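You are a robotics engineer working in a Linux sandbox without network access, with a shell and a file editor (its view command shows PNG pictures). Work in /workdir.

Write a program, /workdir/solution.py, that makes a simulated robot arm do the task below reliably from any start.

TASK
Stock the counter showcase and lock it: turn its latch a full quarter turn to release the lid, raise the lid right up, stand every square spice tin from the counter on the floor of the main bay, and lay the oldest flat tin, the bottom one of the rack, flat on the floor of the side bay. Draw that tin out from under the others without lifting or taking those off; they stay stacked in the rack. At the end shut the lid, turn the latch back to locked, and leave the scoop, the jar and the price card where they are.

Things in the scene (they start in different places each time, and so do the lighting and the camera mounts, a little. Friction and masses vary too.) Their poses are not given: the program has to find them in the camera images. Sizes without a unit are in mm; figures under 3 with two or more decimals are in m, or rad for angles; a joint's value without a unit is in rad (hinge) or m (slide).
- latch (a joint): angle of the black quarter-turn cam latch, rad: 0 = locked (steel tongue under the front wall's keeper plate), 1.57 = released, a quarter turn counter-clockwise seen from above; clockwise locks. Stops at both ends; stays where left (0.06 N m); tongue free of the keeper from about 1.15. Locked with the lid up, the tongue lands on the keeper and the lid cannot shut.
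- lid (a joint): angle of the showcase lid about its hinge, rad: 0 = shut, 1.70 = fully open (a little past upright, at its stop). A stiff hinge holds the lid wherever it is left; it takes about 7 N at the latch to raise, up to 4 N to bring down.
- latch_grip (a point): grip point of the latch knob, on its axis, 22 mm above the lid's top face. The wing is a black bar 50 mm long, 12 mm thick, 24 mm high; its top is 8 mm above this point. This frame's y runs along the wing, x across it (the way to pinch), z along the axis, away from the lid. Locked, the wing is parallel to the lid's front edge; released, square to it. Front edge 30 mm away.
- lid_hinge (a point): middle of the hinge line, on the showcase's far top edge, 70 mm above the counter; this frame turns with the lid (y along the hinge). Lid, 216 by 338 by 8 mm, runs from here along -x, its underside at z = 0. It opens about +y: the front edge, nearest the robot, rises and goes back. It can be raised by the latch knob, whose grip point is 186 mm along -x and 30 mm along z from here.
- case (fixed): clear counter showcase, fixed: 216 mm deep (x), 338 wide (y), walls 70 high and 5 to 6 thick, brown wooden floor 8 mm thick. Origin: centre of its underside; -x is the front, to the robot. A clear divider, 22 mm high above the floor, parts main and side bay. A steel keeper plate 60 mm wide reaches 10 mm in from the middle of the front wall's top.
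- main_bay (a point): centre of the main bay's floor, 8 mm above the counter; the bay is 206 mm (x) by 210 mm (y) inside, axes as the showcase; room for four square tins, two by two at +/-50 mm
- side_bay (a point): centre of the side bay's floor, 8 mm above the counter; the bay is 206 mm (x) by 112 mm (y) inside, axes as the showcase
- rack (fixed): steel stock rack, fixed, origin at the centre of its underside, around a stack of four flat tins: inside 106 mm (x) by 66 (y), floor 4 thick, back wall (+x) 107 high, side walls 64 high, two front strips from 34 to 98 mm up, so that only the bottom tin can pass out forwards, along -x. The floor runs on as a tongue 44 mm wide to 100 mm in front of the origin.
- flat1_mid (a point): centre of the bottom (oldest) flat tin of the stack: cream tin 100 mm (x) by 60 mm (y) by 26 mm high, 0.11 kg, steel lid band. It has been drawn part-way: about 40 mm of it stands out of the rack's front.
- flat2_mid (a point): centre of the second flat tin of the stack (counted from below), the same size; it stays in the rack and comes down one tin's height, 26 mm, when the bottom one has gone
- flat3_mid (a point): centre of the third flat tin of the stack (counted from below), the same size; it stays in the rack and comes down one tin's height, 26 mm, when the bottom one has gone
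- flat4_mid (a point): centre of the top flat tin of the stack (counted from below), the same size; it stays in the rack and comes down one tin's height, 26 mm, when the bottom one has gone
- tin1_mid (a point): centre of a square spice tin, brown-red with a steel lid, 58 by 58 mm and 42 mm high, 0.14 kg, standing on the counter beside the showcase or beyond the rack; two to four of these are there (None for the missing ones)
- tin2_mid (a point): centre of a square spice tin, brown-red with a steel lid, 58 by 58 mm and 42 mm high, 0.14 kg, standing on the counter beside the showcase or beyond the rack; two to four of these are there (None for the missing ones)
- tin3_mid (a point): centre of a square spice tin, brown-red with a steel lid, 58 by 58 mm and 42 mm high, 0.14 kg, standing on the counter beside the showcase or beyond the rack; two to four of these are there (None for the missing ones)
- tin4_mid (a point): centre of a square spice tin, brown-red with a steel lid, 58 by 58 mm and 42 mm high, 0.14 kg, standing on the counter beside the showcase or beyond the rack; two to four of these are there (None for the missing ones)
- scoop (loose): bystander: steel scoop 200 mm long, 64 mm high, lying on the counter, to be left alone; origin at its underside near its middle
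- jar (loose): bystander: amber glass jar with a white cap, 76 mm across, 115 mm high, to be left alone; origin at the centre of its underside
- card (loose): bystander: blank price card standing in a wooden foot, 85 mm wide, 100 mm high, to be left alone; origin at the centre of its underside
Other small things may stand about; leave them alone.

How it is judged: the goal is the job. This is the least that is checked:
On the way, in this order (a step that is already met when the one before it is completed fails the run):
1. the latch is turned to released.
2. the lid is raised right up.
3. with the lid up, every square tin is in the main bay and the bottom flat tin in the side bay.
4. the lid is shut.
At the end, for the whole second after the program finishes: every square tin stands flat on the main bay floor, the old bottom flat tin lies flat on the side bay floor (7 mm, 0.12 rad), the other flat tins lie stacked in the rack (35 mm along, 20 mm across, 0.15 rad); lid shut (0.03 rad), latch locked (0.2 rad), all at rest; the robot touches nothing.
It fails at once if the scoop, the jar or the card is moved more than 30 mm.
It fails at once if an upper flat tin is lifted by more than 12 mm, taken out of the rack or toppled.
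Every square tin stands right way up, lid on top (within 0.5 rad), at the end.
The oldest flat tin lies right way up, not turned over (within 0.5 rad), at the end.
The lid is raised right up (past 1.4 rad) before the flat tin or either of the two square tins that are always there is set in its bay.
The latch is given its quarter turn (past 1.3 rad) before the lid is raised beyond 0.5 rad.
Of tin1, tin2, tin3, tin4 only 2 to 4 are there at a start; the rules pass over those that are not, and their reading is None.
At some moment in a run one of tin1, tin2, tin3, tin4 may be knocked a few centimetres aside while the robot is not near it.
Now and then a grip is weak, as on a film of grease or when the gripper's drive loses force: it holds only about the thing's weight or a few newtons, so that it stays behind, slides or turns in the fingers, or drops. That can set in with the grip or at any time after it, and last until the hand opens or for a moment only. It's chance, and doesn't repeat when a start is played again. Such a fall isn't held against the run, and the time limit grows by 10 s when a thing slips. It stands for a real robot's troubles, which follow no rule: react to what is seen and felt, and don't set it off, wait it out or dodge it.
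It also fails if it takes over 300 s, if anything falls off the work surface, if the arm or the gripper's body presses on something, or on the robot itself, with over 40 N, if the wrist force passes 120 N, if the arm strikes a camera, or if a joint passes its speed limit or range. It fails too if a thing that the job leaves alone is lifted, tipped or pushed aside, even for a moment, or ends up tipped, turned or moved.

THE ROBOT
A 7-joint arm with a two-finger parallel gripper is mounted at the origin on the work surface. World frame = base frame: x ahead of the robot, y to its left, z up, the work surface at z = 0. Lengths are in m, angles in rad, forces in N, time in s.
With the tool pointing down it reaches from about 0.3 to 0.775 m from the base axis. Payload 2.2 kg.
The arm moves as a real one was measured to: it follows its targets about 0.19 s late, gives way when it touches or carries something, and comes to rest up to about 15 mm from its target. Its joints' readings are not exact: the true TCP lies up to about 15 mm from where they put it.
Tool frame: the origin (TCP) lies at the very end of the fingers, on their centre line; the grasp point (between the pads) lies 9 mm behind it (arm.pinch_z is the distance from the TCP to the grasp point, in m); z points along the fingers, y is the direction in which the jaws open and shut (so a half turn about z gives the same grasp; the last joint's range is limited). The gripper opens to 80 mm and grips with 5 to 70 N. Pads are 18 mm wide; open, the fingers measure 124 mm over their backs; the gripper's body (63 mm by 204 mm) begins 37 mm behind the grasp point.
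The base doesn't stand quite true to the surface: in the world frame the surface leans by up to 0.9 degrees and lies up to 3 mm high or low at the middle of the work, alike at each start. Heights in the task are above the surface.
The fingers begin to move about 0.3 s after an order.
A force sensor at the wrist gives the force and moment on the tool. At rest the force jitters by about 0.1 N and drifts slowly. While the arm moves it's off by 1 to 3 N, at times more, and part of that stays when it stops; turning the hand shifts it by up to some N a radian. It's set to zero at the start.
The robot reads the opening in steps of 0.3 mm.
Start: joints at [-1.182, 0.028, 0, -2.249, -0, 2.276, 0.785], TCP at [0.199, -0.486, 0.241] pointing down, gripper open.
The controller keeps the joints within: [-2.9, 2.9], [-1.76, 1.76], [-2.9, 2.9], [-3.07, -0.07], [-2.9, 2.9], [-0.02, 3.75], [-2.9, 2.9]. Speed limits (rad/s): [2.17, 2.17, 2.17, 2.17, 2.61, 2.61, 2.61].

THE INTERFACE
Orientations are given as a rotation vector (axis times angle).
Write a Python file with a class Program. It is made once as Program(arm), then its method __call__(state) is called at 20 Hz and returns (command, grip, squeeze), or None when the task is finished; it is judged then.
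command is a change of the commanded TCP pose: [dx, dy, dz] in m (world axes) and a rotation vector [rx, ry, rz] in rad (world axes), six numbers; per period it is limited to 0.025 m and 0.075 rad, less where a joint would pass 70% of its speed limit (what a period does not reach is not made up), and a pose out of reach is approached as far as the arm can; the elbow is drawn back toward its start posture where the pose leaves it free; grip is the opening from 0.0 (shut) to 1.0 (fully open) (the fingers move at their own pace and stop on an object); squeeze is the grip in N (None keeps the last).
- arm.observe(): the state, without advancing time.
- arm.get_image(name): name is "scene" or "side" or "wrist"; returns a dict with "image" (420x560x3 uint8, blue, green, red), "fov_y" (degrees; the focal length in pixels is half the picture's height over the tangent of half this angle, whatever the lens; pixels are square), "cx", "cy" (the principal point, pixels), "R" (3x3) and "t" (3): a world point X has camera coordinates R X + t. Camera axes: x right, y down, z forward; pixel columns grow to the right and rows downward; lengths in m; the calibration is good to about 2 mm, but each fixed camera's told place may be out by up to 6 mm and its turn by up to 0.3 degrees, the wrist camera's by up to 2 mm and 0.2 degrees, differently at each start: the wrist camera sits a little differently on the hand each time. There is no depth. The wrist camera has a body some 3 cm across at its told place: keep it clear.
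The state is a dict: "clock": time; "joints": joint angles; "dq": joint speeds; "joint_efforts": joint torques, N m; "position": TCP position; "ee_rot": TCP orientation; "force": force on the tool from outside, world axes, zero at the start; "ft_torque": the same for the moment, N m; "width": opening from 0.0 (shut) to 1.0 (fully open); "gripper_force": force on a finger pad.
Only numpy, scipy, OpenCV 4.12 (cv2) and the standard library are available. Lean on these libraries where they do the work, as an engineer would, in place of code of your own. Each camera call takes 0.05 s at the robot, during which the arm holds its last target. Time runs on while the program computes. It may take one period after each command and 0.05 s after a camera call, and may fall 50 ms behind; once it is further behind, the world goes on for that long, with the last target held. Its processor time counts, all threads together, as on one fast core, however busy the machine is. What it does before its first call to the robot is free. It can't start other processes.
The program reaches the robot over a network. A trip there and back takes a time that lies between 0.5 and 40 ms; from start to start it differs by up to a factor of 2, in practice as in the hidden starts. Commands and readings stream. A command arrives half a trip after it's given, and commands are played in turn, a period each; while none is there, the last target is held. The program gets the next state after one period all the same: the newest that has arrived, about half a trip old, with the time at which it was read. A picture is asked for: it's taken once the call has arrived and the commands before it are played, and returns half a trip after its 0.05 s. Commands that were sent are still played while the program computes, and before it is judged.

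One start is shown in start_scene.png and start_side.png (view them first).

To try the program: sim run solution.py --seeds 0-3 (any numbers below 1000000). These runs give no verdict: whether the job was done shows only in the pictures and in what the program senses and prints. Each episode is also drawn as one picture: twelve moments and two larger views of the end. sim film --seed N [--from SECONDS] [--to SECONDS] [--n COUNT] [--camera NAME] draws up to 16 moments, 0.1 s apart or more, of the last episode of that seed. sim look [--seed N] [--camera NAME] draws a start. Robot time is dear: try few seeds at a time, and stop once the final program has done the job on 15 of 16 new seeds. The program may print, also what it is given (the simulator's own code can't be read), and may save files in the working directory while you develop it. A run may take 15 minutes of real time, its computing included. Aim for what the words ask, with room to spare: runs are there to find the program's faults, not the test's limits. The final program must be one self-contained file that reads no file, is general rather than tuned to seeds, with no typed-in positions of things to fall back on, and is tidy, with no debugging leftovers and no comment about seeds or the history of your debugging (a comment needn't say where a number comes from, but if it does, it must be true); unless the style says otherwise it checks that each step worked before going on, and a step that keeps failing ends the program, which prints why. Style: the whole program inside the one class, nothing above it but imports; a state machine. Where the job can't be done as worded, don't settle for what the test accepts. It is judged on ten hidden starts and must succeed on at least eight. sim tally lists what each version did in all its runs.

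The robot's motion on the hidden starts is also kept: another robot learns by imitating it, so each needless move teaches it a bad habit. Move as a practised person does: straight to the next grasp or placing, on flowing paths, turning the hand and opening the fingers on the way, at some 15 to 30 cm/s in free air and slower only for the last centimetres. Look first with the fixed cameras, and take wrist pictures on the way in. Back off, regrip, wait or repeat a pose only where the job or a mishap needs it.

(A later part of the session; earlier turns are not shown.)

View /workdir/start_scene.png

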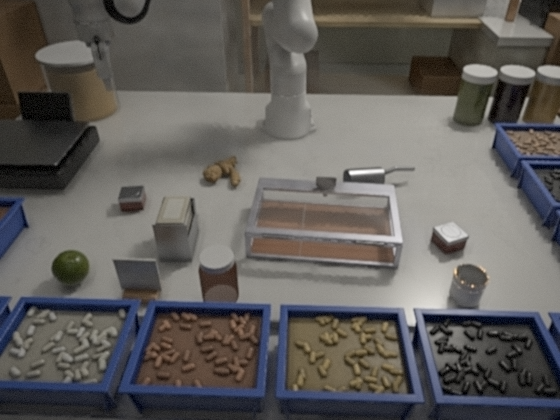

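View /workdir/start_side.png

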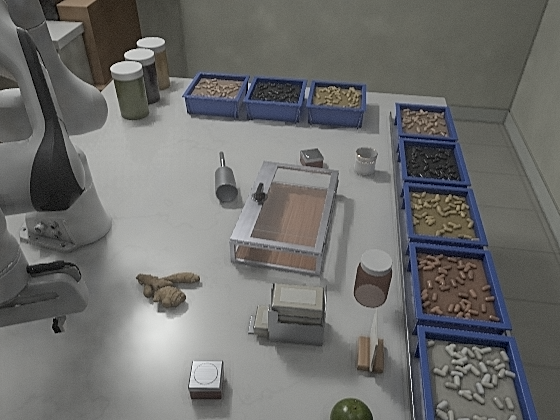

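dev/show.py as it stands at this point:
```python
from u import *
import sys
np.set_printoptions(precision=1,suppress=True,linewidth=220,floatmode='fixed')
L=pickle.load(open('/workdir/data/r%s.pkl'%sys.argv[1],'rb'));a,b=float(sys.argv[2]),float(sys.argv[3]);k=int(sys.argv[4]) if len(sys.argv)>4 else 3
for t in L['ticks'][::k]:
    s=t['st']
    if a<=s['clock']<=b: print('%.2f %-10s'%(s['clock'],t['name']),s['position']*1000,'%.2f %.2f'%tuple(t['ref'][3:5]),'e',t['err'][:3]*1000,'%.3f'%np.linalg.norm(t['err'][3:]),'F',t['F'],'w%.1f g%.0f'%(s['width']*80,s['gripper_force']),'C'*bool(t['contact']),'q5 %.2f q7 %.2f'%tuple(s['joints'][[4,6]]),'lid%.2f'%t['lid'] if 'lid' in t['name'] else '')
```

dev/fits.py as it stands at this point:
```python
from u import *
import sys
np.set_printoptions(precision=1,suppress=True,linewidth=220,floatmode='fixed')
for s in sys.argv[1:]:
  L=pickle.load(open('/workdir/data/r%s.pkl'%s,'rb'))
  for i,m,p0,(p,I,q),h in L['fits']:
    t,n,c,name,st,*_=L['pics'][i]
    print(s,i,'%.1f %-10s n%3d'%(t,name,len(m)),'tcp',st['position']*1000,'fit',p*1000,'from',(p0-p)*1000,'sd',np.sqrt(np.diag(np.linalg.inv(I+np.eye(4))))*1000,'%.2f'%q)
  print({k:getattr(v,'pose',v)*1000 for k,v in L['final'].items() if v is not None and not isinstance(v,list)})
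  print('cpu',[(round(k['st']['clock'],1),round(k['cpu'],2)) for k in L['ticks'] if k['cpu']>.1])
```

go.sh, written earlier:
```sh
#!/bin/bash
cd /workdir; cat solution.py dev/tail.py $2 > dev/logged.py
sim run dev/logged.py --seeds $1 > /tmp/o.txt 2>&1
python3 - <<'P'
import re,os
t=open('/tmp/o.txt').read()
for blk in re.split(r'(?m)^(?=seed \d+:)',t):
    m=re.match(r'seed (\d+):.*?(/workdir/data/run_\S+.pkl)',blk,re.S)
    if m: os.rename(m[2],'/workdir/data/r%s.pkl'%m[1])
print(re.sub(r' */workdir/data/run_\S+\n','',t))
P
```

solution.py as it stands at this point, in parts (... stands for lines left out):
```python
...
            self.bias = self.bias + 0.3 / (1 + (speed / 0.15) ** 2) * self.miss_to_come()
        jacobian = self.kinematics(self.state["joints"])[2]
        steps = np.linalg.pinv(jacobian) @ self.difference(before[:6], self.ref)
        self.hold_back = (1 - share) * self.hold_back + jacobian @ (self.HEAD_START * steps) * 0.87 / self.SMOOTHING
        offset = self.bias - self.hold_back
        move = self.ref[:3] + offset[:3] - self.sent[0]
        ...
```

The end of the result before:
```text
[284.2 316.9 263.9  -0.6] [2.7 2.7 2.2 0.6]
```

```bash
cd /workdir/dev; sed -i 's|\* 0.87 / self.SMOOTHING|/ (self.SMOOTHING + self.PERIOD / 2)|' ../solution.py; ./go.sh 1;  python3 show.py 1 0 200 6 | cut -c1-170; python3 fits.py 1 | grep -v "n 48"
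```

```text
seed 1: ran (76.79 s, 0.39 s of it while the program computed)
  peaks (forces smoothed over 0.04 s; joint_speed as a share of its limit): {'wrist_N': 18.37, 'joint_speed': 0.6}
  printed:
    51.5 s: the flat tin did not come out; trying again.
    [ 0.45637968 -0.24135939  0.00978745 -0.00715561] 0.77019465
    57.0 s: the flat tin did not come out; trying again.
    [ 0.44836054 -0.24646167  0.00978745  0.02311858] 0.7210713
    The showcase is stocked and locked.
    survey@0.0 grasp_knob@0.0 turn_latch@4.9 swing_lid@6.8 grasp_tin@9.7 place@14.0 grasp_tin@18.3 place@21.6 grasp_tin@25.8 place@29.9 grasp_tin@34.7 place@39.1 draw_flat@45.0 find_target@51.5 draw_flat@53.4 find_target@57.0 grasp_flat@58.9 place@61.4 grasp_knob@65.9 swing_lid@69.3 turn_latch@71.8 finish@73.6 end@75.1
seed 1 drawn, picture: /workdir/pics/film_21_1.png
1 run

0.00 survey     [ 199.2 -486.1  242.0] -1.18 0.00 e [0.0 0.0 0.0] 0.002 F [0.0 0.0 0.0] w80.0 g0  q5 0.00 q7 0.79 
0.82 grasp_knob [ 199.4 -486.0  241.9] -1.20 0.00 e [ 1.2  3.2 -0.2] 0.003 F [-0.2 -0.2  0.2] w80.0 g0  q5 0.00 q7 0.79 
1.12 grasp_knob [ 209.6 -460.7  234.4] -1.23 0.00 e [2.8 5.7 5.2] 0.024 F [-0.1 -0.2 -0.4] w63.6 g0  q5 -0.00 q7 0.83 
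1.43 grasp_knob [ 242.0 -384.2  230.8] -1.27 0.00 e [-0.8 -2.5  3.6] 0.031 F [ 1.2  0.6 -0.4] w44.3 g0  q5 0.01 q7 0.99 
1.73 grasp_knob [ 274.4 -299.9  228.1] -1.31 0.00 e [ 0.5 -6.8  0.3] 0.024 F [-0.4 -0.4  0.1] w44.0 g0  q5 0.06 q7 1.17 
2.02 grasp_knob [ 306.5 -221.7  223.0] -1.35 0.00 e [ 3.2 -2.9 -0.8] 0.017 F [-0.2 -0.3 -0.5] w44.0 g0  q5 0.13 q7 1.37 
2.33 grasp_knob [ 342.1 -143.6  218.5] -1.39 0.00 e [ 2.4  1.6 -2.5] 0.013 F [-0.2 -0.4  0.1] w44.0 g0  q5 0.19 q7 1.59 
2.62 grasp_knob [373.7 -65.0 215.0] -1.43 0.00 e [ 5.8  5.7 -5.3] 0.030 F [-0.3  0.1  0.5] w44.0 g0  q5 0.23 q7 1.84 
2.92 grasp_knob [411.8  17.8 209.8] -1.47 0.00 e [ 2.5  5.3 -9.0] 0.033 F [-0.3 -0.1  0.1] w44.0 g0  q5 0.22 q7 2.10 
3.32 grasp_knob [450.9 106.6 175.6] -1.47 0.00 e [-1.9 -2.4 -8.4] 0.021 F [-0.0  0.9 -0.8] w44.0 g0  q5 0.03 q7 2.47 
3.71 grasp_knob [458.0 120.8 129.2] -1.47 0.00 e [ 0.3 -2.2  2.1] 0.018 F [ 0.0 -0.6 -0.5] w44.0 g0  q5 -0.12 q7 2.60 
4.01 grasp_knob [460.4 122.1 104.3] -1.47 0.00 e [-0.2 -2.1  5.4] 0.012 F [-0.4 -0.3 -0.6] w44.0 g0  q5 -0.20 q7 2.66 
4.31 grasp_knob [461.4 121.2  94.8] -1.47 0.00 e [-0.6 -0.9  2.1] 0.007 F [-0.0 -0.8 -0.2] w44.0 g0  q5 -0.22 q7 2.67 
4.61 grasp_knob [463.1 120.3  93.9] -1.47 0.00 e [-2.3  0.0  0.4] 0.009 F [-0.2 -0.7 -0.2] w27.7 g0 C q5 -0.22 q7 2.67 
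4.91 turn_latch [459.1 119.9  93.7] -1.46 0.00 e [1.8 0.3 0.1] 0.021 F [-5.2 -1.3  5.0] w12.1 g10 C q5 -0.22 q7 2.67 
5.21 turn_latch [459.1 120.0  93.8] -1.25 0.00 e [0.5 0.2 0.0] 0.026 F [-5.0 -1.5  4.6] w11.8 g30 C q5 -0.21 q7 2.66 
5.51 turn_latch [457.8 119.7  93.8] -0.84 0.00 e [-0.1  0.0 -0.0] 0.044 F [-6.6 -1.1  5.7] w12.1 g30 C q5 -0.20 q7 2.48 
5.81 turn_latch [455.2 118.6  93.8] -0.43 0.00 e [ 0.2 -0.1 -0.0] 0.057 F [-6.6 -2.3  4.8] w12.1 g30 C q5 -0.20 q7 2.14 
6.11 turn_latch [453.0 116.2  93.7] -0.04 0.00 e [0.7 0.1 0.0] 0.062 F [-6.6 -1.4  4.8] w12.1 g30 C q5 -0.20 q7 1.74 
6.41 turn_latch [451.9 113.3  93.7] 0.15 0.00 e [1.1 0.5 0.1] 0.061 F [-7.1 -0.9  4.9] w11.8 g30 C q5 -0.20 q7 1.35 
6.71 turn_latch [451.7 111.6  93.7] 0.15 0.00 e [1.1 0.9 0.1] 0.043 F [-6.9 -3.2  5.1] w11.8 g30 C q5 -0.20 q7 1.12 
7.01 swing_lid  [451.8 111.1  93.8] 0.10 0.00 e [1.5 0.8 2.1] 0.034 F [-5.5 -0.3 -1.0] w11.8 g30 C q5 -0.20 q7 1.07 lid0.00
7.31 swing_lid  [454.2 111.0 108.5] 0.10 0.00 e [ 8.7  1.8 19.4] 0.036 F [-10.2   0.2  -7.4] w11.8 g30 C q5 -0.15 q7 1.04 lid0.08
7.61 swing_lid  [476.2 111.2 165.4] 0.10 0.00 e [15.8  4.6 13.4] 0.063 F [-14.7  -2.0  -2.6] w11.8 g30 C q5 -0.10 q7 1.00 lid0.38
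7.91 swing_lid  [529.9 114.3 226.4] 0.10 0.00 e [ 8.4  6.5 -4.4] 0.044 F [-6.3 -3.0 -3.3] w11.8 g30 C q5 -0.08 q7 0.98 lid0.79
8.21 swing_lid  [589.2 118.2 256.7] 0.10 0.00 e [ 7.3  8.7 -8.1] 0.030 F [-6.5 -3.9 -1.5] w11.8 g30 C q5 -0.08 q7 0.96 lid1.13
8.51 swing_lid  [653.5 123.1 265.1] 0.10 0.00 e [ 3.5 10.1 -9.7] 0.022 F [-4.2 -4.6  2.9] w11.8 g30 C q5 -0.09 q7 0.95 lid1.45
8.81 swing_lid  [689.2 126.1 260.4] 0.10 0.00 e [-0.9 10.4 -7.2] 0.025 F [-2.8 -4.6  4.0] w11.8 g30 C q5 -0.09 q7 0.94 lid1.63
9.11 swing_lid  [697.6 126.6 258.2] 0.10 0.00 e [ 6.1 11.5 -8.2] 0.025 F [-10.3  -6.0   3.2] w11.8 g30 C q5 -0.09 q7 0.93 lid1.67
9.41 swing_lid  [697.6 126.2 258.1] 0.10 0.00 e [0.0 0.3 0.2] 0.035 F [-13.0  -2.6   3.8] w11.8 g30 C q5 -0.09 q7 0.93 lid1.70
9.71 grasp_tin  [702.1 128.1 258.4] 0.10 0.00 e [-4.5 -1.5 -0.1] 0.029 F [0.4 0.5 0.2] w28.2 g0  q5 -0.09 q7 0.93 
10.01 grasp_tin  [703.1 129.2 259.3] 0.10 0.00 e [-5.5 -2.7  3.6] 0.018 F [ 0.1  0.1 -0.6] w44.0 g0  q5 -0.08 q7 0.91 
10.31 grasp_tin  [706.4 127.1 300.0] 0.16 0.00 e [-9.5 -0.3 -0.4] 0.022 F [ 0.8 -0.4  0.5] w65.4 g0  q5 -0.06 q7 0.90 
10.61 grasp_tin  [677.0 138.2 329.6] 0.31 0.00 e [-11.5   0.3  -8.1] 0.012 F [ 0.2  0.0 -0.2] w80.0 g0  q5 -0.05 q7 0.86 
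10.91 grasp_tin  [605.1 172.8 299.9] 0.54 0.00 e [-4.5 -5.3  7.7] 0.017 F [-0.0  0.3  0.0] w80.0 g0  q5 -0.04 q7 0.79 
11.21 grasp_tin  [539.4 217.3 261.7] 0.81 0.00 e [ 4.1 -0.8 11.7] 0.017 F [-0.1 -0.0  0.2] w80.0 g0  q5 -0.03 q7 0.69 
11.51 grasp_tin  [497.7 274.8 225.2] 1.08 0.00 e [6.7 2.9 5.7] 0.022 F [ 0.0 -0.6 -0.4] w80.0 g0  q5 -0.03 q7 0.56 
11.91 grasp_tin  [460.2 357.0 164.3] 1.26 0.00 e [ 5.9  9.8 -3.4] 0.039 F [-0.7  1.4  0.2] w80.0 g0  q5 -0.09 q7 0.40 
12.31 grasp_tin  [452.2 394.0 126.8] 1.20 0.00 e [ 4.1  6.1 -7.1] 0.015 F [0.1 0.0 0.6] w80.0 g0  q5 -0.14 q7 0.36 
12.70 grasp_tin  [453.3 407.7  70.9] 1.19 0.00 e [ 5.4 -4.5  2.2] 0.045 F [-0.6  0.0  0.1] w80.0 g0  q5 -0.15 q7 0.37 
13.00 grasp_tin  [461.6 403.1  59.2] 1.19 0.00 e [-2.2  0.4  1.6] 0.017 F [ 0.2 -0.6 -0.0] w80.0 g0  q5 -0.15 q7 0.39 
13.30 grasp_tin  [460.2 405.2  49.6] 1.19 0.00 e [-0.7 -1.6 -4.8] 0.017 F [-0.0  0.6  0.2] w80.0 g0  q5 -0.15 q7 0.41 
13.60 grasp_tin  [459.3 402.2  34.9] 1.19 0.00 e [0.2 1.4 2.1] 0.012 F [-0.2 -0.3 -0.7] w80.0 g0  q5 -0.15 q7 0.41 
13.90 grasp_tin  [461.3 404.5  36.8] 1.19 0.00 e [-1.8 -0.9 -1.3] 0.008 F [-0.1  0.0 -0.7] w57.3 g40 C q5 -0.13 q7 0.41 
14.20 place      [461.4 404.9  36.8] 1.19 0.00 e [-1.9 -1.4 -0.8] 0.013 F [ 0.2  0.0 -0.5] w57.3 g40  q5 -0.12 q7 0.41 
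14.50 place      [465.4 408.3  52.8] 1.41 0.00 e [-5.5 -5.2 10.3] 0.020 F [-0.1  0.6 -1.6] w57.3 g40  q5 -0.11 q7 0.39 
14.80 place      [477.4 397.4 115.9] 1.79 0.00 e [ -6.6 -11.8  -9.0] 0.035 F [0.2 0.1 1.2] w57.3 g40  q5 -0.10 q7 0.18 
15.10 place      [492.2 355.5 125.1] 2.17 0.00 e [-2.5 -0.1 -0.6] 0.029 F [-0.5 -1.0 -0.4] w57.3 g40  q5 -0.10 q7 -0.24 
15.40 place      [510.3 322.1 123.7] 2.56 0.00 e [-0.1  0.6  8.5] 0.021 F [0.3 0.1 0.3] w57.3 g40  q5 -0.10 q7 -0.69 
15.79 place      [533.6 281.0 137.1] 2.94 0.00 e [ 5.3 -4.4  2.6] 0.057 F [ 0.4 -0.7  0.1] w57.3 g40  q5 -0.10 q7 -1.25 
16.09 place      [549.8 250.2 141.0] 3.23 0.00 e [ 6.9 -3.4 -0.3] 0.013 F [-0.6 -0.5 -0.1] w57.3 g40  q5 -0.11 q7 -1.63 
16.48 place      [567.7 209.3 120.1] 3.24 0.00 e [ 6.6 10.0 -8.9] 0.029 F [-0.4 -0.7  0.5] w57.3 g40  q5 -0.14 q7 -1.99 
16.78 place      [571.8 214.6  83.8] 3.24 0.00 e [5.1 2.4 6.3] 0.038 F [-0.1  0.2 -1.3] w57.3 g40  q5 -0.15 q7 -2.03 
17.08 place      [579.4 215.7  83.3] 3.24 0.00 e [-1.9  1.0 -0.9] 0.028 F [0.4 0.1 0.4] w57.3 g40  q5 -0.15 q7 -2.03 
17.38 place      [579.3 215.2  65.8] 3.24 0.00 e [-1.6  1.5 -2.5] 0.029 F [-0.1  0.2 -0.9] w57.3 g40  q5 -0.15 q7 -2.03 
17.68 place      [577.0 214.5  48.2] 3.24 0.00 e [0.7 2.3 2.4] 0.023 F [-0.4  0.2 -0.4] w57.3 g40  q5 -0.14 q7 -2.03 
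18.08 place      [578.7 215.4  47.0] 3.24 0.00 e [-1.7 -0.8  0.1] 0.008 F [0.2 0.2 0.0] w57.3 g40 C q5 -0.12 q7 -2.02 
18.38 grasp_tin  [580.9 215.5  48.4] 3.24 0.00 e [-3.9 -0.8 -1.3] 0.007 F [-0.1  0.2  0.9] w67.9 g0  q5 -0.11 q7 -2.02 
18.68 grasp_tin  [584.3 217.6  57.9] 3.24 0.00 e [-7.4 -3.0  2.8] 0.020 F [ 0.3 -0.2 -0.2] w70.7 g0  q5 -0.10 q7 -2.02 
18.98 grasp_tin  [586.5 220.4 115.2] 3.12 0.00 e [-10.2   1.3  -8.8] 0.019 F [-0.1  0.0  0.7] w80.0 g0  q5 -0.08 q7 -2.03 
19.38 grasp_tin  [564.9 297.2 142.8] 2.96 0.00 e [ 2.3 13.4 -9.0] 0.038 F [ 0.0  1.6 -0.3] w80.0 g0  q5 -0.06 q7 -1.80 
19.77 grasp_tin  [555.3 374.0 135.7] 2.93 0.00 e [ 6.5  4.6 -4.5] 0.026 F [ 0.4  0.0 -0.3] w80.0 g0  q5 -0.05 q7 -1.56 
20.17 grasp_tin  [558.8 395.9  91.5] 2.93 0.00 e [ 7.9 -3.2  1.2] 0.021 F [-0.1  0.2 -0.2] w80.0 g0  q5 -0.05 q7 -1.49 
20.47 grasp_tin  [566.3 393.3  60.7] 2.93 0.00 e [2.4 0.3 9.3] 0.023 F [ 0.4 -0.6 -1.5] w80.0 g0  q5 -0.05 q7 -1.49 
20.77 grasp_tin  [569.2 395.0  57.5] 2.93 0.00 e [ 0.1 -1.5 -2.9] 0.015 F [ 0.1 -0.5  0.4] w80.0 g0  q5 -0.05 q7 -1.49 
21.07 grasp_tin  [568.1 394.0  41.4] 2.93 0.00 e [ 1.4 -0.4  0.5] 0.014 F [-0.1 -0.4 -0.5] w80.0 g0  q5 -0.05 q7 -1.49 
21.37 grasp_tin  [569.9 394.0  40.2] 2.93 0.00 e [-0.4 -0.5 -1.0] 0.007 F [ 0.3 -0.3 -0.2] w63.6 g0 C q5 -0.05 q7 -1.50 
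21.67 place      [570.4 394.4  40.7] 2.93 0.00 e [-1.0 -0.9 -2.0] 0.005 F [-0.2 -0.2  0.1] w57.3 g40  q5 -0.04 q7 -1.51 
21.97 place      [572.4 395.7  44.8] 2.94 0.00 e [-2.9 -2.2  7.3] 0.007 F [-0.2 -0.1 -1.8] w57.3 g40  q5 -0.04 q7 -1.51 
22.27 place      [580.9 390.8  99.9] 3.04 0.00 e [-10.1 -15.2  -1.2] 0.028 F [0.7 0.8 0.9] w57.3 g40  q5 -0.04 q7 -1.55 
22.57 place      [579.1 313.8 131.1] 3.14 0.00 e [-3.2 -7.1 -4.9] 0.011 F [ 0.3 -0.0 -0.5] w57.3 g40  q5 -0.03 q7 -1.72 
22.96 place      [581.7 189.2 138.3] 3.23 0.00 e [3.0 0.5 3.8] 0.028 F [ 0.3 -0.5  0.4] w57.3 g40  q5 -0.01 q7 -2.04 
23.36 place      [584.4 131.2 132.5] 3.25 0.00 e [ 5.9  0.9 -5.4] 0.019 F [-0.8  0.6  0.9] w57.3 g40  q5 0.00 q7 -2.22 
23.66 place      [586.3 118.6  95.3] 3.25 0.00 e [4.2 5.8 5.4] 0.010 F [-0.5  0.0 -1.1] w57.3 g40  q5 0.00 q7 -2.27 
23.96 place      [587.5 119.3  83.9] 3.25 0.00 e [2.9 3.7 6.5] 0.009 F [-0.1  1.0 -0.6] w57.3 g40  q5 0.00 q7 -2.27 
24.26 place      [593.5 121.7  88.6] 3.25 0.00 e [-3.1  1.0 -2.9] 0.009 F [-0.4  0.9  0.5] w57.3 g40  q5 0.00 q7 -2.27 
24.56 place      [589.5 121.4  69.0] 3.25 0.00 e [ 0.9  1.3 -1.7] 0.009 F [-0.6  0.9 -0.6] w57.3 g40  q5 0.00 q7 -2.27 
24.86 place      [588.3 121.4  53.0] 3.25 0.00 e [2.1 1.3 1.7] 0.009 F [-0.2  0.5 -0.2] w57.3 g40  q5 0.00 q7 -2.27 
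25.16 place      [588.2 121.6  47.8] 3.25 0.00 e [ 2.1  1.0 -2.4] 0.008 F [ 0.0  0.9 -0.2] w57.3 g40 C q5 0.00 q7 -2.27 
25.56 place      [589.3 121.9  47.0] 3.25 0.00 e [-1.0 -0.2  0.1] 0.008 F [-0.2  0.9 -0.2] w57.3 g40 C q5 0.00 q7 -2.27 
25.86 grasp_tin  [591.0 122.3  48.2] 3.25 0.00 e [-2.7 -0.6 -1.1] 0.008 F [-0.1  0.5  0.6] w67.9 g0  q5 0.00 q7 -2.27 
26.16 grasp_tin  [595.1 123.1  57.8] 3.25 0.00 e [-6.8 -1.5  2.9] 0.019 F [-0.1 -0.2 -0.4] w70.7 g0  q5 0.00 q7 -2.27 
26.46 grasp_tin  [596.8 122.9 108.2] 3.11 0.00 e [-10.9  -6.3  -8.0] 0.021 F [0.3 1.1 0.9] w80.0 g0  q5 0.01 q7 -2.26 
26.76 grasp_tin  [564.4  76.3 127.1] 2.91 0.00 e [-1.3 -7.0 -2.7] 0.019 F [-0.0 -0.2  0.1] w80.0 g0  q5 0.02 q7 -2.23 
27.06 grasp_tin  [520.7  -9.3 128.2] 2.71 0.00 e [7.6 4.9 4.5] 0.030 F [-0.2  0.5 -0.3] w80.0 g0  q5 0.04 q7 -2.21 
27.36 grasp_tin  [489.1 -86.5 132.8] 2.49 0.00 e [7.7 1.2 2.7] 0.025 F [-0.3 -0.0 -0.5] w80.0 g0  q5 0.05 q7 -2.17 
27.66 grasp_tin  [ 469.0 -167.0  137.9] 2.26 0.00 e [ 7.1 -3.3 -0.7] 0.015 F [-0.2 -0.5 -0.8] w80.0 g0  q5 0.07 q7 -2.13 
28.05 grasp_tin  [ 465.3 -277.1  146.3] 2.04 0.00 e [  2.1 -11.0 -10.0] 0.042 F [ 0.5 -0.8 -0.1] w80.0 g0  q5 0.12 q7 -2.08 
28.44 grasp_tin  [ 465.0 -350.2  126.1] 2.02 0.00 e [-0.2 -5.7 -5.5] 0.020 F [ 0.1  0.6 -0.3] w80.0 g0  q5 0.17 q7 -2.03 
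28.83 grasp_tin  [ 453.9 -379.5   78.5] 2.01 0.00 e [ 7.4  4.2 -0.3] 0.045 F [-0.2  0.8 -0.1] w80.0 g0  q5 0.20 q7 -2.02 
29.13 grasp_tin  [ 458.1 -378.0   44.0] 2.01 0.00 e [ 1.9 -0.2  7.2] 0.029 F [-0.1  0.8 -0.7] w80.0 g0  q5 0.21 q7 -2.03 
29.43 grasp_tin  [ 460.1 -378.9   34.3] 2.01 0.00 e [-0.6  0.0  1.3] 0.021 F [-0.3  1.0 -0.2] w80.0 g0  q5 0.21 q7 -2.04 
29.73 grasp_tin  [ 461.9 -379.9   34.6] 2.01 0.00 e [-2.4  0.8 -2.3] 0.022 F [-0.3  0.9 -0.3] w63.6 g0 C q5 0.20 q7 -2.04 
30.03 place      [ 462.6 -380.0   34.5] 2.01 0.00 e [-3.1  1.0 -2.8] 0.016 F [-0.4  0.7  1.3] w57.3 g40  q5 0.19 q7 -2.04 
30.33 place      [ 463.5 -382.1   38.3] 1.95 0.00 e [-4.1  3.1  6.8] 0.013 F [-0.1 -0.1 -1.8] w57.3 g40  q5 0.16 q7 -2.04 
30.63 place      [ 468.7 -375.3   88.5] 1.67 0.00 e [-7.7 14.7  1.5] 0.025 F [ 0.1 -1.1  0.9] w57.3 g40  q5 0.13 q7 -1.93 
30.93 place      [ 468.4 -300.9  123.4] 1.38 0.00 e [-2.2  2.7 -4.4] 0.024 F [ 0.7  0.4 -0.7] w57.3 g40  q5 0.09 q7 -1.57 
31.23 place      [ 467.3 -219.8  127.1] 1.10 0.00 e [ 4.9 -6.2  3.2] 0.029 F [-0.3  0.6  0.4] w57.3 g40  q5 0.06 q7 -1.13 
31.53 place      [ 474.3 -152.9  134.0] 0.83 0.00 e [ 4.0 -0.8  2.9] 0.023 F [ 0.5  0.1 -0.6] w57.3 g40  q5 0.03 q7 -0.70 
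31.83 place      [483.1 -82.5 141.8] 0.55 0.00 e [1.0 0.2 0.7] 0.014 F [0.2 0.4 0.1] w57.3 g40  q5 0.01 q7 -0.26 
32.13 place      [490.3 -11.6 147.3] 0.27 0.00 e [-0.2  0.8  0.3] 0.006 F [ 0.1 -0.3  0.2] w57.6 g12  q5 0.00 q7 0.17 
32.53 place      [490.1  69.8 149.8] 0.10 0.00 e [ 5.6 10.7 -6.4] 0.045 F [ 0.2 -1.3  0.2] w57.1 g40  q5 -0.01 q7 0.65 
32.93 place      [487.8 115.2 118.8] 0.09 0.00 e [ 6.3 -1.6 -5.7] 0.015 F [-0.0  0.2  1.0] w57.1 g40  q5 -0.03 q7 0.94 
33.23 place      [490.7 119.8  89.9] 0.09 0.00 e [ 2.7 -1.8  7.0] 0.022 F [ 0.1 -0.5 -0.6] w57.1 g40  q5 -0.03 q7 0.97 
33.53 place      [495.1 119.6  84.1] 0.09 0.00 e [-2.0 -0.7 -3.2] 0.015 F [-0.4 -0.1  0.4] w57.1 g40  q5 -0.03 q7 0.97 
33.83 place      [492.4 119.8  64.0] 0.09 0.00 e [ 0.7 -0.7  1.0] 0.010 F [ 0.4 -0.3 -0.4] w57.1 g40  q5 -0.03 q7 0.97 
34.13 place      [492.4 119.4  53.9] 0.09 0.00 e [ 0.7 -0.3 -0.3] 0.010 F [ 0.2 -0.5 -0.0] w57.1 g40 C q5 -0.04 q7 0.97 
34.52 place      [494.9 120.3  53.7] 0.09 0.00 e [-2.6 -0.9  0.3] 0.009 F [ 0.2 -0.5  0.0] w57.1 g40 C q5 -0.04 q7 0.97 
34.83 grasp_tin  [496.5 120.6  54.6] 0.09 0.00 e [-4.1 -1.2 -0.5] 0.011 F [ 0.1 -0.2  0.2] w67.9 g0  q5 -0.04 q7 0.97 
35.12 grasp_tin  [499.9 121.0  68.0] 0.09 0.00 e [-7.5 -1.6  6.0] 0.017 F [ 0.3  0.3 -0.3] w74.9 g0  q5 -0.04 q7 0.97 
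35.42 grasp_tin  [501.7 119.0 134.3] -0.07 0.00 e [-9.1 -1.0 -9.2] 0.018 F [0.6 0.9 1.5] w80.0 g0  q5 -0.04 q7 0.96 
35.73 grasp_tin  [502.6  89.9 163.9] -0.40 0.00 e [-3.4 -7.4 -9.9] 0.051 F [-0.4 -0.3 -0.2] w80.0 g0  q5 -0.02 q7 1.01 
36.02 grasp_tin  [506.1  13.2 159.4] -0.74 0.00 e [5.4 1.6 0.9] 0.039 F [-0.5 -1.0 -1.1] w80.0 g0  q5 0.01 q7 1.14 
36.33 grasp_tin  [516.9 -60.7 157.8] -1.07 0.00 e [8.3 0.8 0.3] 0.029 F [ 0.5 -0.4 -0.3] w80.0 g0  q5 0.03 q7 1.31 
36.62 grasp_tin  [ 534.7 -134.5  155.1] -1.41 0.00 e [ 4.4 -1.4 -1.1] 0.022 F [-0.5 -0.0  0.1] w80.0 g0  q5 0.08 q7 1.50 
36.92 grasp_tin  [ 551.1 -211.1  150.9] -1.74 0.00 e [ 2.0 -1.1 -1.2] 0.016 F [-0.2  0.1  0.1] w80.0 g0  q5 0.12 q7 1.68 
37.41 grasp_tin  [ 571.6 -311.9  136.6] -2.00 0.00 e [  1.8 -11.7  -2.8] 0.043 F [0.2 0.8 1.0] w80.0 g0  q5 0.20 q7 1.97 
37.81 grasp_tin  [ 571.4 -371.2  103.0] -2.00 0.00 e [ 5.4  6.4 -3.6] 0.036 F [-0.7 -0.9 -0.2] w80.0 g0  q5 0.23 q7 2.09 
< truncated lines 131-167 >
....5 -0.8] w63.6 g0 C q5 0.40 q7 -0.38 
49.68 draw_flat  [ 533.1 -233.6   21.3] -0.01 0.53 e [-6.1  0.0  1.7] 0.014 F [-1.6  1.2  0.3] w59.6 g25 C q5 0.32 q7 -0.29 
49.98 draw_flat  [ 527.4 -233.5   22.5] -0.01 0.35 e [-15.4  -0.0   0.1] 0.046 F [1.5 1.1 1.4] w59.6 g25 C q5 0.29 q7 -0.22 
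50.28 draw_flat  [ 500.3 -235.1   27.2] -0.01 0.18 e [-20.1   1.7  -5.1] 0.063 F [1.5 1.4 2.6] w59.6 g25 C q5 0.30 q7 -0.13 
50.58 draw_flat  [ 461.4 -235.6   28.7] -0.01 0.02 e [-16.8   2.3  -8.9] 0.047 F [1.0 0.6 2.5] w59.6 g25 C q5 0.29 q7 -0.03 
50.88 draw_flat  [ 428.0 -236.0   27.1] -0.01 0.00 e [-13.6   2.8  -8.4] 0.034 F [0.8 0.7 3.1] w59.6 g25 C q5 0.19 q7 0.10 
51.18 draw_flat  [ 421.7 -237.9   25.9] -0.01 0.04 e [3.5 1.5 0.8] 0.020 F [-0.4  0.7 -1.7] w59.6 g25 C q5 0.15 q7 0.15 
51.48 draw_flat  [ 428.4 -239.8   29.3] -0.01 0.04 e [-3.1  3.4 -2.6] 0.031 F [ 0.0  0.5 -0.9] w71.2 g0 C q5 0.15 q7 0.16 
51.88 find_target [ 427.4 -238.4   28.6] -0.01 0.04 e [-2.2  2.0 -1.9] 0.022 F [ 0.0  0.6 -0.5] w75.9 g0  q5 0.14 q7 0.17 
52.18 find_target [ 425.9 -236.5   27.6] -0.01 0.04 e [-0.7  0.0 -0.8] 0.007 F [ 0.1  0.2 -0.7] w80.0 g0  q5 0.13 q7 0.18 
52.48 find_target [ 429.2 -236.2   38.9] -0.01 0.04 e [-3.9 -0.2  7.9] 0.005 F [-0.2  0.6 -2.6] w80.0 g0  q5 0.12 q7 0.19 
52.78 find_target [ 437.1 -237.1  114.9] -0.01 0.04 e [-11.9   0.7  -5.4] 0.017 F [-0.1  0.5 -0.5] w80.0 g0  q5 0.09 q7 0.21 
53.08 find_target [ 433.0 -238.0  172.7] -0.01 0.04 e [ -7.8   1.6 -17.1] 0.016 F [-0.2  0.6  0.4] w80.0 g0  q5 0.06 q7 0.24 
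53.38 draw_flat  [ 420.6 -234.0  165.1] -0.01 0.04 e [ 4.6 -2.5  2.2] 0.011 F [-0.3  0.4 -0.9] w80.0 g0  q5 0.04 q7 0.25 
54.06 draw_flat  [ 420.5 -234.4  163.8] 0.02 0.05 e [ 4.2 -2.6 -1.8] 0.015 F [-0.1 -0.0  0.3] w80.0 g0  q5 0.04 q7 0.25 
54.46 draw_flat  [ 419.3 -240.9   94.3] 0.02 0.07 e [3.0 1.5 1.3] 0.023 F [ 0.8 -0.0 -2.2] w80.0 g0  q5 0.04 q7 0.22 
54.85 draw_flat  [ 415.7 -239.6   47.6] 0.02 0.08 e [5.4 0.0 3.7] 0.022 F [-0.0  0.1 -0.9] w80.0 g0  q5 0.06 q7 0.18 
55.15 draw_flat  [ 418.7 -239.1   25.9] 0.02 0.08 e [ 1.9 -0.2  2.0] 0.006 F [-0.2  0.3 -1.3] w80.0 g0  q5 0.09 q7 0.15 
55.45 draw_flat  [ 420.0 -240.3   15.6] 0.02 0.08 e [0.5 0.9 1.7] 0.007 F [ 0.0  0.0 -1.6] w80.0 g0  q5 0.09 q7 0.15 
55.75 draw_flat  [ 422.1 -239.8   16.4] 0.02 0.08 e [-1.7  0.5 -1.2] 0.003 F [ 0.0  0.2 -1.4] w59.6 g25 C q5 0.09 q7 0.15 
56.05 draw_flat  [ 422.1 -239.9   16.5] 0.02 0.01 e [-2.4  0.6 -1.6] 0.003 F [-0.0  0.1 -0.9] w59.6 g4 C q5 0.09 q7 0.15 
56.35 draw_flat  [ 413.7 -241.2   13.2] 0.02 0.00 e [-5.3  1.9  1.6] 0.027 F [-0.1  0.2 -0.8] w59.6 g4 C q5 0.09 q7 0.15 
56.65 draw_flat  [ 412.1 -242.4   12.8] 0.02 0.02 e [0.6 0.8 0.1] 0.023 F [ 0.0  0.3 -1.9] w59.6 g4 C q5 0.08 q7 0.15 
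56.95 draw_flat  [ 414.8 -244.0   14.3] 0.02 0.02 e [-2.1  2.4 -1.4] 0.028 F [-0.0  0.2 -0.9] w71.2 g0 C q5 0.08 q7 0.15 
57.34 find_target [ 414.9 -243.5   14.2] 0.02 0.02 e [-2.3  1.9 -1.3] 0.026 F [ 0.0  0.3 -1.4] w75.9 g0  q5 0.07 q7 0.16 
57.64 find_target [ 414.1 -240.6   13.2] 0.02 0.02 e [-1.4 -1.1 -0.2] 0.012 F [ 0.0  0.4 -1.2] w80.0 g0  q5 0.06 q7 0.18 
57.94 find_target [ 415.7 -243.3   23.8] 0.02 0.02 e [-3.0  1.6  9.2] 0.006 F [-0.3  0.1 -2.6] w80.0 g0  q5 0.05 q7 0.19 
58.24 find_target [ 423.6 -247.5  101.1] 0.02 0.02 e [-10.9   5.8  -3.6] 0.012 F [-0.1  0.2 -2.1] w80.0 g0  q5 0.04 q7 0.20 
58.54 find_target [ 420.8 -245.3  169.2] 0.02 0.02 e [ -8.1   3.6 -18.0] 0.010 F [ 0.2 -0.1  0.7] w80.0 g0  q5 0.03 q7 0.21 
58.84 find_target [ 408.8 -239.0  165.0] 0.02 0.02 e [ 3.9 -2.7  1.4] 0.008 F [ 0.1  0.3 -2.0] w80.0 g0  q5 0.02 q7 0.22 
59.51 grasp_flat [ 408.2 -238.8  164.6] 0.02 0.01 e [ 7.1 -2.9  2.3] 0.009 F [ 0.0  0.2 -0.0] w80.0 g0  q5 0.02 q7 0.22 
59.81 grasp_flat [ 425.4 -244.2  151.7] 0.02 0.00 e [ 6.0  0.7 -6.8] 0.005 F [ 0.2  0.0 -0.1] w80.0 g0  q5 0.01 q7 0.24 
60.29 grasp_flat [ 447.0 -245.0   58.8] 0.03 0.00 e [ 2.1 -0.3  7.2] 0.016 F [ 0.1 -0.0 -1.5] w80.0 g0  q5 -0.00 q7 0.27 
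60.59 grasp_flat [ 449.9 -245.4   40.2] 0.03 0.00 e [0.4 0.4 3.2] 0.007 F [-0.3  0.2 -0.7] w80.0 g0  q5 -0.00 q7 0.27 
60.89 grasp_flat [ 450.0 -244.5   25.6] 0.03 0.00 e [ 0.5 -0.3  1.3] 0.007 F [-0.4  0.3 -1.0] w80.0 g0  q5 -0.00 q7 0.27 
61.19 grasp_flat [ 451.8 -245.1   24.5] 0.03 0.00 e [-1.2  0.4 -1.5] 0.005 F [-0.4  0.4 -0.6] w68.4 g0 C q5 -0.00 q7 0.27 
61.49 place      [ 452.0 -245.1   24.6] 0.03 0.00 e [-1.4  0.4 -2.4] 0.005 F [-0.1  0.0 -0.3] w59.1 g50  q5 -0.00 q7 0.27 
61.79 place      [ 454.3 -246.0   28.5] 0.03 0.00 e [-3.7  1.3  7.2] 0.007 F [ 0.3  0.3 -0.9] w59.1 g50  q5 -0.00 q7 0.27 
62.09 place      [ 462.6 -248.3   83.7] 0.05 0.00 e [-12.4   7.7   0.9] 0.014 F [ 0.1 -1.5  1.0] w59.1 g50  q5 -0.00 q7 0.27 
62.39 place      [ 449.4 -198.3  124.5] 0.07 0.00 e [-4.1  8.8 -6.0] 0.015 F [-0.2  0.3 -0.7] w59.1 g50  q5 -0.03 q7 0.35 
62.69 place      [ 454.5 -105.4  130.9] 0.09 0.00 e [ 6.1 -5.5  1.6] 0.011 F [0.6 0.1 0.4] w59.1 g50  q5 -0.10 q7 0.57 
63.09 place      [509.0 -19.7 144.5] 0.10 0.00 e [  8.0   5.1 -10.3] 0.021 F [ 0.7 -0.3  0.6] w59.1 g50  q5 -0.18 q7 0.81 
63.49 place      [525.5  25.0 103.5] 0.10 0.00 e [ 7.1 -9.0 -1.2] 0.025 F [-1.1  0.2 -0.6] w59.1 g50  q5 -0.25 q7 0.94 
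63.79 place      [531.9  21.4  78.8] 0.10 0.00 e [ 2.5 -2.4  7.6] 0.018 F [-0.3 -0.1 -1.1] w59.1 g50  q5 -0.27 q7 0.96 
64.09 place      [536.8  18.6  78.7] 0.10 0.00 e [-2.0  0.7 -1.6] 0.007 F [-0.3 -0.3  0.4] w59.1 g50  q5 -0.27 q7 0.96 
64.39 place      [534.9  21.3  58.4] 0.10 0.00 e [-0.1 -1.9  0.4] 0.005 F [-0.9  0.4 -0.0] w59.1 g50  q5 -0.27 q7 0.97 
64.69 place      [533.2  18.5  45.0] 0.10 0.00 e [1.7 0.9 1.6] 0.005 F [-0.4  0.0 -0.4] w59.1 g50  q5 -0.27 q7 0.97 
64.99 place      [534.5  18.7  40.2] 0.10 0.00 e [ 0.4  0.7 -2.2] 0.009 F [-0.3  0.0 -0.4] w59.1 g50 C q5 -0.27 q7 0.97 
65.29 place      [535.1  18.7  37.6] 0.10 0.00 e [-0.2  0.7 -4.9] 0.014 F [-1.1  0.4  2.6] w59.1 g50 C q5 -0.27 q7 0.97 
65.59 place      [536.0  18.8  37.7] 0.10 0.00 e [-0.8 -0.1 -0.1] 0.017 F [-1.5  0.3  2.8] w59.1 g50 C q5 -0.27 q7 0.97 
65.89 grasp_knob [537.9  17.7  38.8] 0.10 0.00 e [-2.8  1.0 -1.3] 0.017 F [-0.7 -0.2  0.3] w68.6 g0  q5 -0.26 q7 0.97 
66.19 grasp_knob [538.4  17.5  39.7] 0.10 0.00 e [-3.3  1.2  2.6] 0.017 F [-0.1  0.1 -0.4] w69.9 g0  q5 -0.25 q7 0.97 
66.49 grasp_knob [545.3  15.6  82.0] 0.10 0.00 e [-10.2   3.2   4.1] 0.021 F [ 0.4 -0.5 -0.0] w48.5 g0  q5 -0.22 q7 0.93 
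66.79 grasp_knob [546.1  19.1 181.5] 0.10 0.00 e [ -8.2   5.7 -16.9] 0.025 F [-0.7  0.4  0.3] w44.0 g0  q5 -0.17 q7 0.88 
67.09 grasp_knob [560.2  51.4 260.6] 0.10 0.00 e [  1.1   4.5 -21.1] 0.026 F [-0.1  0.2  0.3] w44.0 g0  q5 -0.10 q7 0.87 
67.39 grasp_knob [610.9  88.4 312.2] 0.10 0.00 e [  5.2   1.0 -17.9] 0.025 F [ 0.2 -0.1  0.3] w44.0 g0  q5 -0.06 q7 0.87 
67.78 grasp_knob [682.2 120.1 317.3] 0.09 0.00 e [0.6 0.1 1.6] 0.012 F [ 0.5 -0.3 -0.5] w44.0 g0  q5 -0.03 q7 0.87 
68.17 grasp_knob [690.3 127.2 286.3] 0.09 0.00 e [ 2.2 -1.6 10.4] 0.028 F [-0.0  0.2 -0.3] w44.0 g0  q5 -0.02 q7 0.87 
68.47 grasp_knob [690.6 127.8 266.7] 0.09 0.00 e [ 0.8 -2.5  5.5] 0.017 F [-0.1 -0.3 -0.8] w44.0 g0  q5 -0.02 q7 0.88 
68.78 grasp_knob [689.9 126.0 257.8] 0.09 0.00 e [ 0.9 -0.9  1.7] 0.011 F [-0.8 -0.3 -0.7] w44.0 g0  q5 -0.02 q7 0.88 
69.08 grasp_knob [691.4 125.5 258.3] 0.09 0.00 e [-0.6 -0.4 -1.3] 0.005 F [ 0.2  0.2 -0.7] w22.6 g0 C q5 -0.02 q7 0.89 
69.38 swing_lid  [691.8 126.0 258.5] 0.09 0.00 e [-1.1 -0.9 -1.9] 0.003 F [-0.7 -0.4  0.7] w11.8 g30 C q5 -0.02 q7 0.89 lid1.70
69.67 swing_lid  [691.0 126.1 258.7] 0.09 0.00 e [-8.6 -0.9 -0.5] 0.009 F [4.1 0.0 0.5] w11.8 g30 C q5 -0.02 q7 0.89 lid1.70
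69.97 swing_lid  [659.2 123.8 263.2] 0.09 0.00 e [-22.3  -1.1  -2.0] 0.034 F [ 6.0 -0.3  1.9] w11.8 g30 C q5 -0.02 q7 0.89 lid1.53
70.28 swing_lid  [598.3 119.2 255.9] 0.10 0.00 e [-21.1  -0.3  -7.5] 0.042 F [ 4.7 -0.8  4.8] w11.8 g38 C q5 -0.02 q7 0.90 lid1.21
70.58 swing_lid  [534.9 115.0 223.1] 0.10 0.00 e [-12.4   0.4  -7.4] 0.033 F [ 0.4 -0.7  7.2] w11.8 g35 C q5 -0.01 q7 0.91 lid0.82
70.88 swing_lid  [484.4 112.5 165.6] 0.10 0.00 e [-3.0  0.4  0.9] 0.025 F [2.3 0.4 0.6] w11.8 g30 C q5 -0.01 q7 0.92 lid0.41
71.17 swing_lid  [464.0 112.2 116.4] 0.10 0.00 e [-3.6 -0.3  3.4] 0.025 F [ 2.0 -0.3  0.4] w11.8 g30 C q5 -0.01 q7 0.92 lid0.13
71.47 swing_lid  [460.9 112.2 102.7] 0.10 0.00 e [-6.6 -0.6 -3.7] 0.019 F [ 1.5 -0.0  1.7] w11.8 g30 C q5 -0.01 q7 0.92 lid0.05
71.78 turn_latch [459.7 112.4  94.1] 0.09 0.00 e [-7.7 -0.9 -8.7] 0.023 F [-5.3 -1.8 10.9] w11.8 g30 C q5 -0.01 q7 0.92 
72.08 turn_latch [459.7 112.4  94.2] -0.12 0.00 e [-7.7 -0.8 -9.8] 0.026 F [-1.5 -1.0  5.8] w11.8 g30 C q5 -0.00 q7 0.94 
72.38 turn_latch [459.7 112.5  94.2] -0.53 0.00 e [-7.4  0.6 -7.2] 0.037 F [-1.9 -2.5  6.3] w11.8 g30 C q5 0.01 q7 1.11 
72.67 turn_latch [459.7 112.6  94.3] -0.93 0.00 e [-6.5  2.9 -6.9] 0.046 F [-1.1 -3.5  3.9] w11.8 g30 C q5 0.03 q7 1.44 
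72.97 turn_latch [459.7 112.7  94.4] -1.33 0.00 e [-4.8  4.8 -6.9] 0.048 F [-1.3 -4.6  3.5] w11.8 g30 C q5 0.06 q7 1.82 
73.28 turn_latch [459.7 112.8  94.4] -1.51 0.00 e [-2.5  6.0 -6.9] 0.044 F [-1.6 -5.4  3.4] w11.8 g30 C q5 0.08 q7 2.19 
73.58 finish     [459.7 112.8  94.4] -1.44 0.00 e [-0.0 -0.0 -0.0] 0.026 F [-2.3 -5.2  3.8] w11.8 g30 C q5 0.09 q7 2.40 
73.88 finish     [459.7 112.7  94.5] -1.44 0.00 e [-0.0  0.1 -0.0] 0.035 F [-2.4 -3.3  3.2] w11.8 g30 C q5 0.09 q7 2.42 
74.17 finish     [458.9 115.9  94.3] -1.44 0.00 e [ 0.8 -3.1  0.1] 0.031 F [-0.9 -1.4 -0.7] w33.2 g0  q5 0.09 q7 2.42 
74.47 finish     [459.2 115.6  97.5] -1.44 0.00 e [ 0.5 -2.8  5.4] 0.020 F [-1.5 -1.2 -1.9] w44.0 g0  q5 0.09 q7 2.42 
74.78 finish     [466.1 116.9 143.6] -1.44 0.00 e [-6.4 -4.1 -2.0] 0.017 F [-0.4 -0.6 -0.2] w44.0 g0  q5 0.05 q7 2.43 
75.08 end        [464.5 113.9 167.5] -1.44 0.00 e [-6.1 -1.8 -9.5] 0.018 F [-1.0 -1.6 -0.3] w44.0 g0  q5 0.02 q7 2.44 
1 3 3.1 grasp_knob n236 tcp [436.9  71.0 198.2] fit [539.0 121.9   1.4 102.0] from [ 0.4  1.7 -1.4 -2.0] sd [0.1 0.3 0.4 1.3] 0.54
1 4 3.4 grasp_knob n236 tcp [452.1 111.1 169.5] fit [539.2 120.7   3.6 101.5] from [-0.1  1.1 -2.2  0.5] sd [0.1 0.5 0.8 1.4] 0.46
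1 5 11.8 grasp_tin  n 40 tcp [473.4 327.2 190.7] fit [ 459.4  402.4    7.9 1193.9] from [-1.2  0.2 -6.3 -0.0] sd [   0.3    0.1    1.0 1000.0] 0.91
1 6 11.9 grasp_tin  n 40 tcp [460.2 357.0 164.3] fit [ 459.8  403.1    8.9 1193.5] from [-0.5 -0.7 -2.1  0.0] sd [   0.2    0.2    0.9 1000.0] 0.80
1 7 12.3 grasp_tin  n 40 tcp [452.2 394.0 126.8] fit [ 459.6  403.7    9.5 1185.4] from [-0.6 -0.7 -2.1 -0.0] sd [   0.1    0.3    0.7 1000.0] 0.82
1 8 15.6 place      n120 tcp [522.6 302.2 130.6] fit [544.2 110.5   3.4  95.2] from [ 1.0  1.8 -0.9 16.5] sd [186.7 352.9 916.9   4.6] 0.88
1 9 16.1 place      n120 tcp [554.0 242.1 141.5] fit [545.6 113.3   2.4 102.9] from [1.5 0.1 0.3 4.6] sd [0.3 0.3 1.3 4.3] 0.65
1 12 19.5 grasp_tin  n 40 tcp [559.0 327.7 140.9] fit [ 568.7  393.3   11.9 1364.4] from [ 1.9  0.6 -2.5 -0.0] sd [   0.4    0.3    0.9 1000.0] 0.69
1 13 19.9 grasp_tin  n 40 tcp [555.5 386.0 130.5] fit [ 569.4  393.6   13.0 1352.0] from [-2.4  0.2  2.3 -0.0] sd [   0.4    0.1    0.7 1000.0] 0.76
1 14 22.8 place      n120 tcp [580.0 230.1 134.4] fit [548.6 112.9   7.2 107.6] from [ 0.0  0.1  0.0 -7.1] sd [488.6 253.9 834.7   4.0] 0.93
1 15 23.1 place      n120 tcp [582.1 168.3 140.2] fit [545.9 112.4   7.2 113.2] from [-0.3  0.5  0.1 -7.4] sd [428.8 446.9 783.2   1.9] 0.97
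1 18 28.1 grasp_tin  n 40 tcp [ 466.1 -295.1  143.3] fit [ 460.7 -378.9    7.5  457.7] from [ 0.4 -0.6 -1.0 -0.0] sd [   0.3    0.9    1.1 1000.0] 0.61
1 19 28.5 grasp_tin  n 40 tcp [ 464.1 -357.1  122.1] fit [ 459.3 -379.3    4.9  431.0] from [-0.9  2.9  4.2  0.0] sd [   0.2    0.4    0.7 1000.0] 0.74
1 20 32.2 place      n120 tcp [490.7  12.1 147.9] fit [538.7 117.9  10.3  92.3] from [-1.2  0.8  0.2  9.0] sd [394.6 404.7 824.3   3.8] 0.91
1 21 32.6 place      n120 tcp [489.7  76.2 148.7] fit [538.8 118.2  10.4  83.8] from [ 0.1 -0.3  0.1  3.3] sd [384.1 520.1 762.5   2.8] 0.85
1 24 37.3 grasp_tin  n 40 tcp [ 566.3 -286.1  142.1] fit [ 576.4 -373.8    8.8 1142.9] from [ 0.4  0.4  1.6 -0.0] sd [   0.1    0.1    0.7 1000.0] 0.86
1 25 37.7 grasp_tin  n 40 tcp [ 575.8 -352.5  121.6] fit [ 575.1 -373.1    7.0 1143.6] from [ 1.4  0.2 -1.6  0.0] sd [   0.2    0.2    0.7 1000.0] 0.80
1 26 42.0 place      n120 tcp [490.3 161.7 185.9] fit [543.8 113.8  14.5 108.9] from [  1.2   1.4  -0.1 -10.4] sd [455.1 323.5 829.4   3.5] 0.80
1 27 42.2 place      n120 tcp [481.8 198.4 150.0] fit [545.1 116.1  14.8 109.0] from [ 1.7  1.0 -0.8 -4.6] sd [502.7 245.4 828.8   4.0] 0.85
1 28 47.4 draw_flat  n 59 tcp [ 489.1 -114.4  129.1] fit [ 561.3 -230.8   14.8  -14.4] from [ 0.1 -4.7 -7.8 10.6] sd [ 0.2  0.9  1.5 11.2] 0.44
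1 29 47.8 draw_flat  n 53 tcp [ 508.4 -168.2  120.6] fit [ 560.4 -231.6   18.2   -9.8] from [ 0.9  0.5  2.0 -4.0] sd [0.1 0.5 1.3 8.5] 0.65
1 30 48.2 draw_flat  n 57 tcp [ 518.8 -223.7   98.2] fit [ 558.9 -233.9   13.4   -2.8] from [ 1.4 -1.1  0.2 -8.4] sd [0.1 0.2 0.7 7.0] 0.74
1 31 51.5 draw_flat  n162 tcp [ 428.4 -239.8   29.4] fit [ 447.6 -237.4    7.3   23.6] from [  1.8   1.1   2.9 -30.7] sd [0.2 0.1 0.2 3.1] 0.26
1 35 53.7 draw_flat  n162 tcp [ 420.0 -233.8  164.5] fit [ 455.8 -241.2    9.0   23.2] from [-2.4 -0.2 -8.2 29.7] sd [0.2 0.1 0.6 4.8] 0.43
1 36 54.3 draw_flat  n162 tcp [ 423.0 -239.2  133.6] fit [ 456.2 -239.5    8.0   23.4] from [-0.5  1.3 -2.0 -0.9] sd [0.1 0.1 0.4 4.1] 0.42
1 37 54.5 draw_flat  n162 tcp [ 419.3 -240.9   94.3] fit [ 456.7 -238.4    7.4   23.1] from [-0.5 -1.3 -5.2  0.0] sd [0.1 0.1 0.3 3.1] 0.43
1 38 57.0 draw_flat  n162 tcp [ 414.9 -244.1   14.3] fit [ 452.8 -241.2    3.9   73.2] from [-0.4 -0.3 -0.3  9.9] sd [0.1 0.1 0.2 2.9] 0.16
1 42 59.2 grasp_flat n162 tcp [ 407.6 -238.4  164.0] fit [ 450.5 -245.8    8.8   19.3] from [-2.1 -0.6 -5.0  3.8] sd [0.1 0.1 0.6 4.5] 0.44
1 43 59.9 grasp_flat n162 tcp [ 435.2 -245.7  135.2] fit [ 450.2 -245.3    9.5   27.1] from [ 0.3 -0.5 -3.6 -7.8] sd [0.2 0.1 0.6 3.9] 0.43
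1 44 60.0 grasp_flat n162 tcp [ 444.4 -245.8  100.6] fit [ 450.6 -244.6    9.0   29.9] from [-0.4 -0.8 -5.7 -5.7] sd [0.1 0.1 0.4 3.1] 0.46
1 45 62.8 place      n120 tcp [472.0 -68.1 137.7] fit [536.4 121.0   9.3  99.2] from [-1.0  1.1  0.4 17.5] sd [421.0  23.8 906.7   6.3] 0.93
1 46 63.2 place      n120 tcp [517.3  -8.5 139.7] fit [539.3 118.5  10.1  94.3] from [ 0.4 -0.6 -0.1  7.8] sd [534.6 251.1 806.9   9.3] 0.75
1 47 67.5 grasp_knob n204 tcp [642.7 103.3 324.3] fit [533.4 114.5  15.4  80.2] from [ 2.4 -4.4  6.0 21.5] sd [0.3 0.4 1.0 2.4] 0.36
1 48 67.8 grasp_knob n204 tcp [682.2 120.1 317.3] fit [527.8 110.5   6.0  89.2] from [-0.4  1.0  0.2 -8.8] sd [0.3 0.2 0.5 1.2] 0.36
{'case': array([538.9, 118.7,  11.1,  97.3]), 'case_seen': array([533.4, 120.5,   0.0, 100.0]), 'case_shut': array([537.9, 120.3,   2.5, 101.7]), 'case_open': array([528.6, 111.8,   7.7,  87.3]), 'rack': array([ 598.4, -229.6,    0.0,   -3.8]), 'flat': array([534.0,  16.9,  22.1, 106.6])}
cpu [(0.0, 0.63), (53.4, 0.12)]
```

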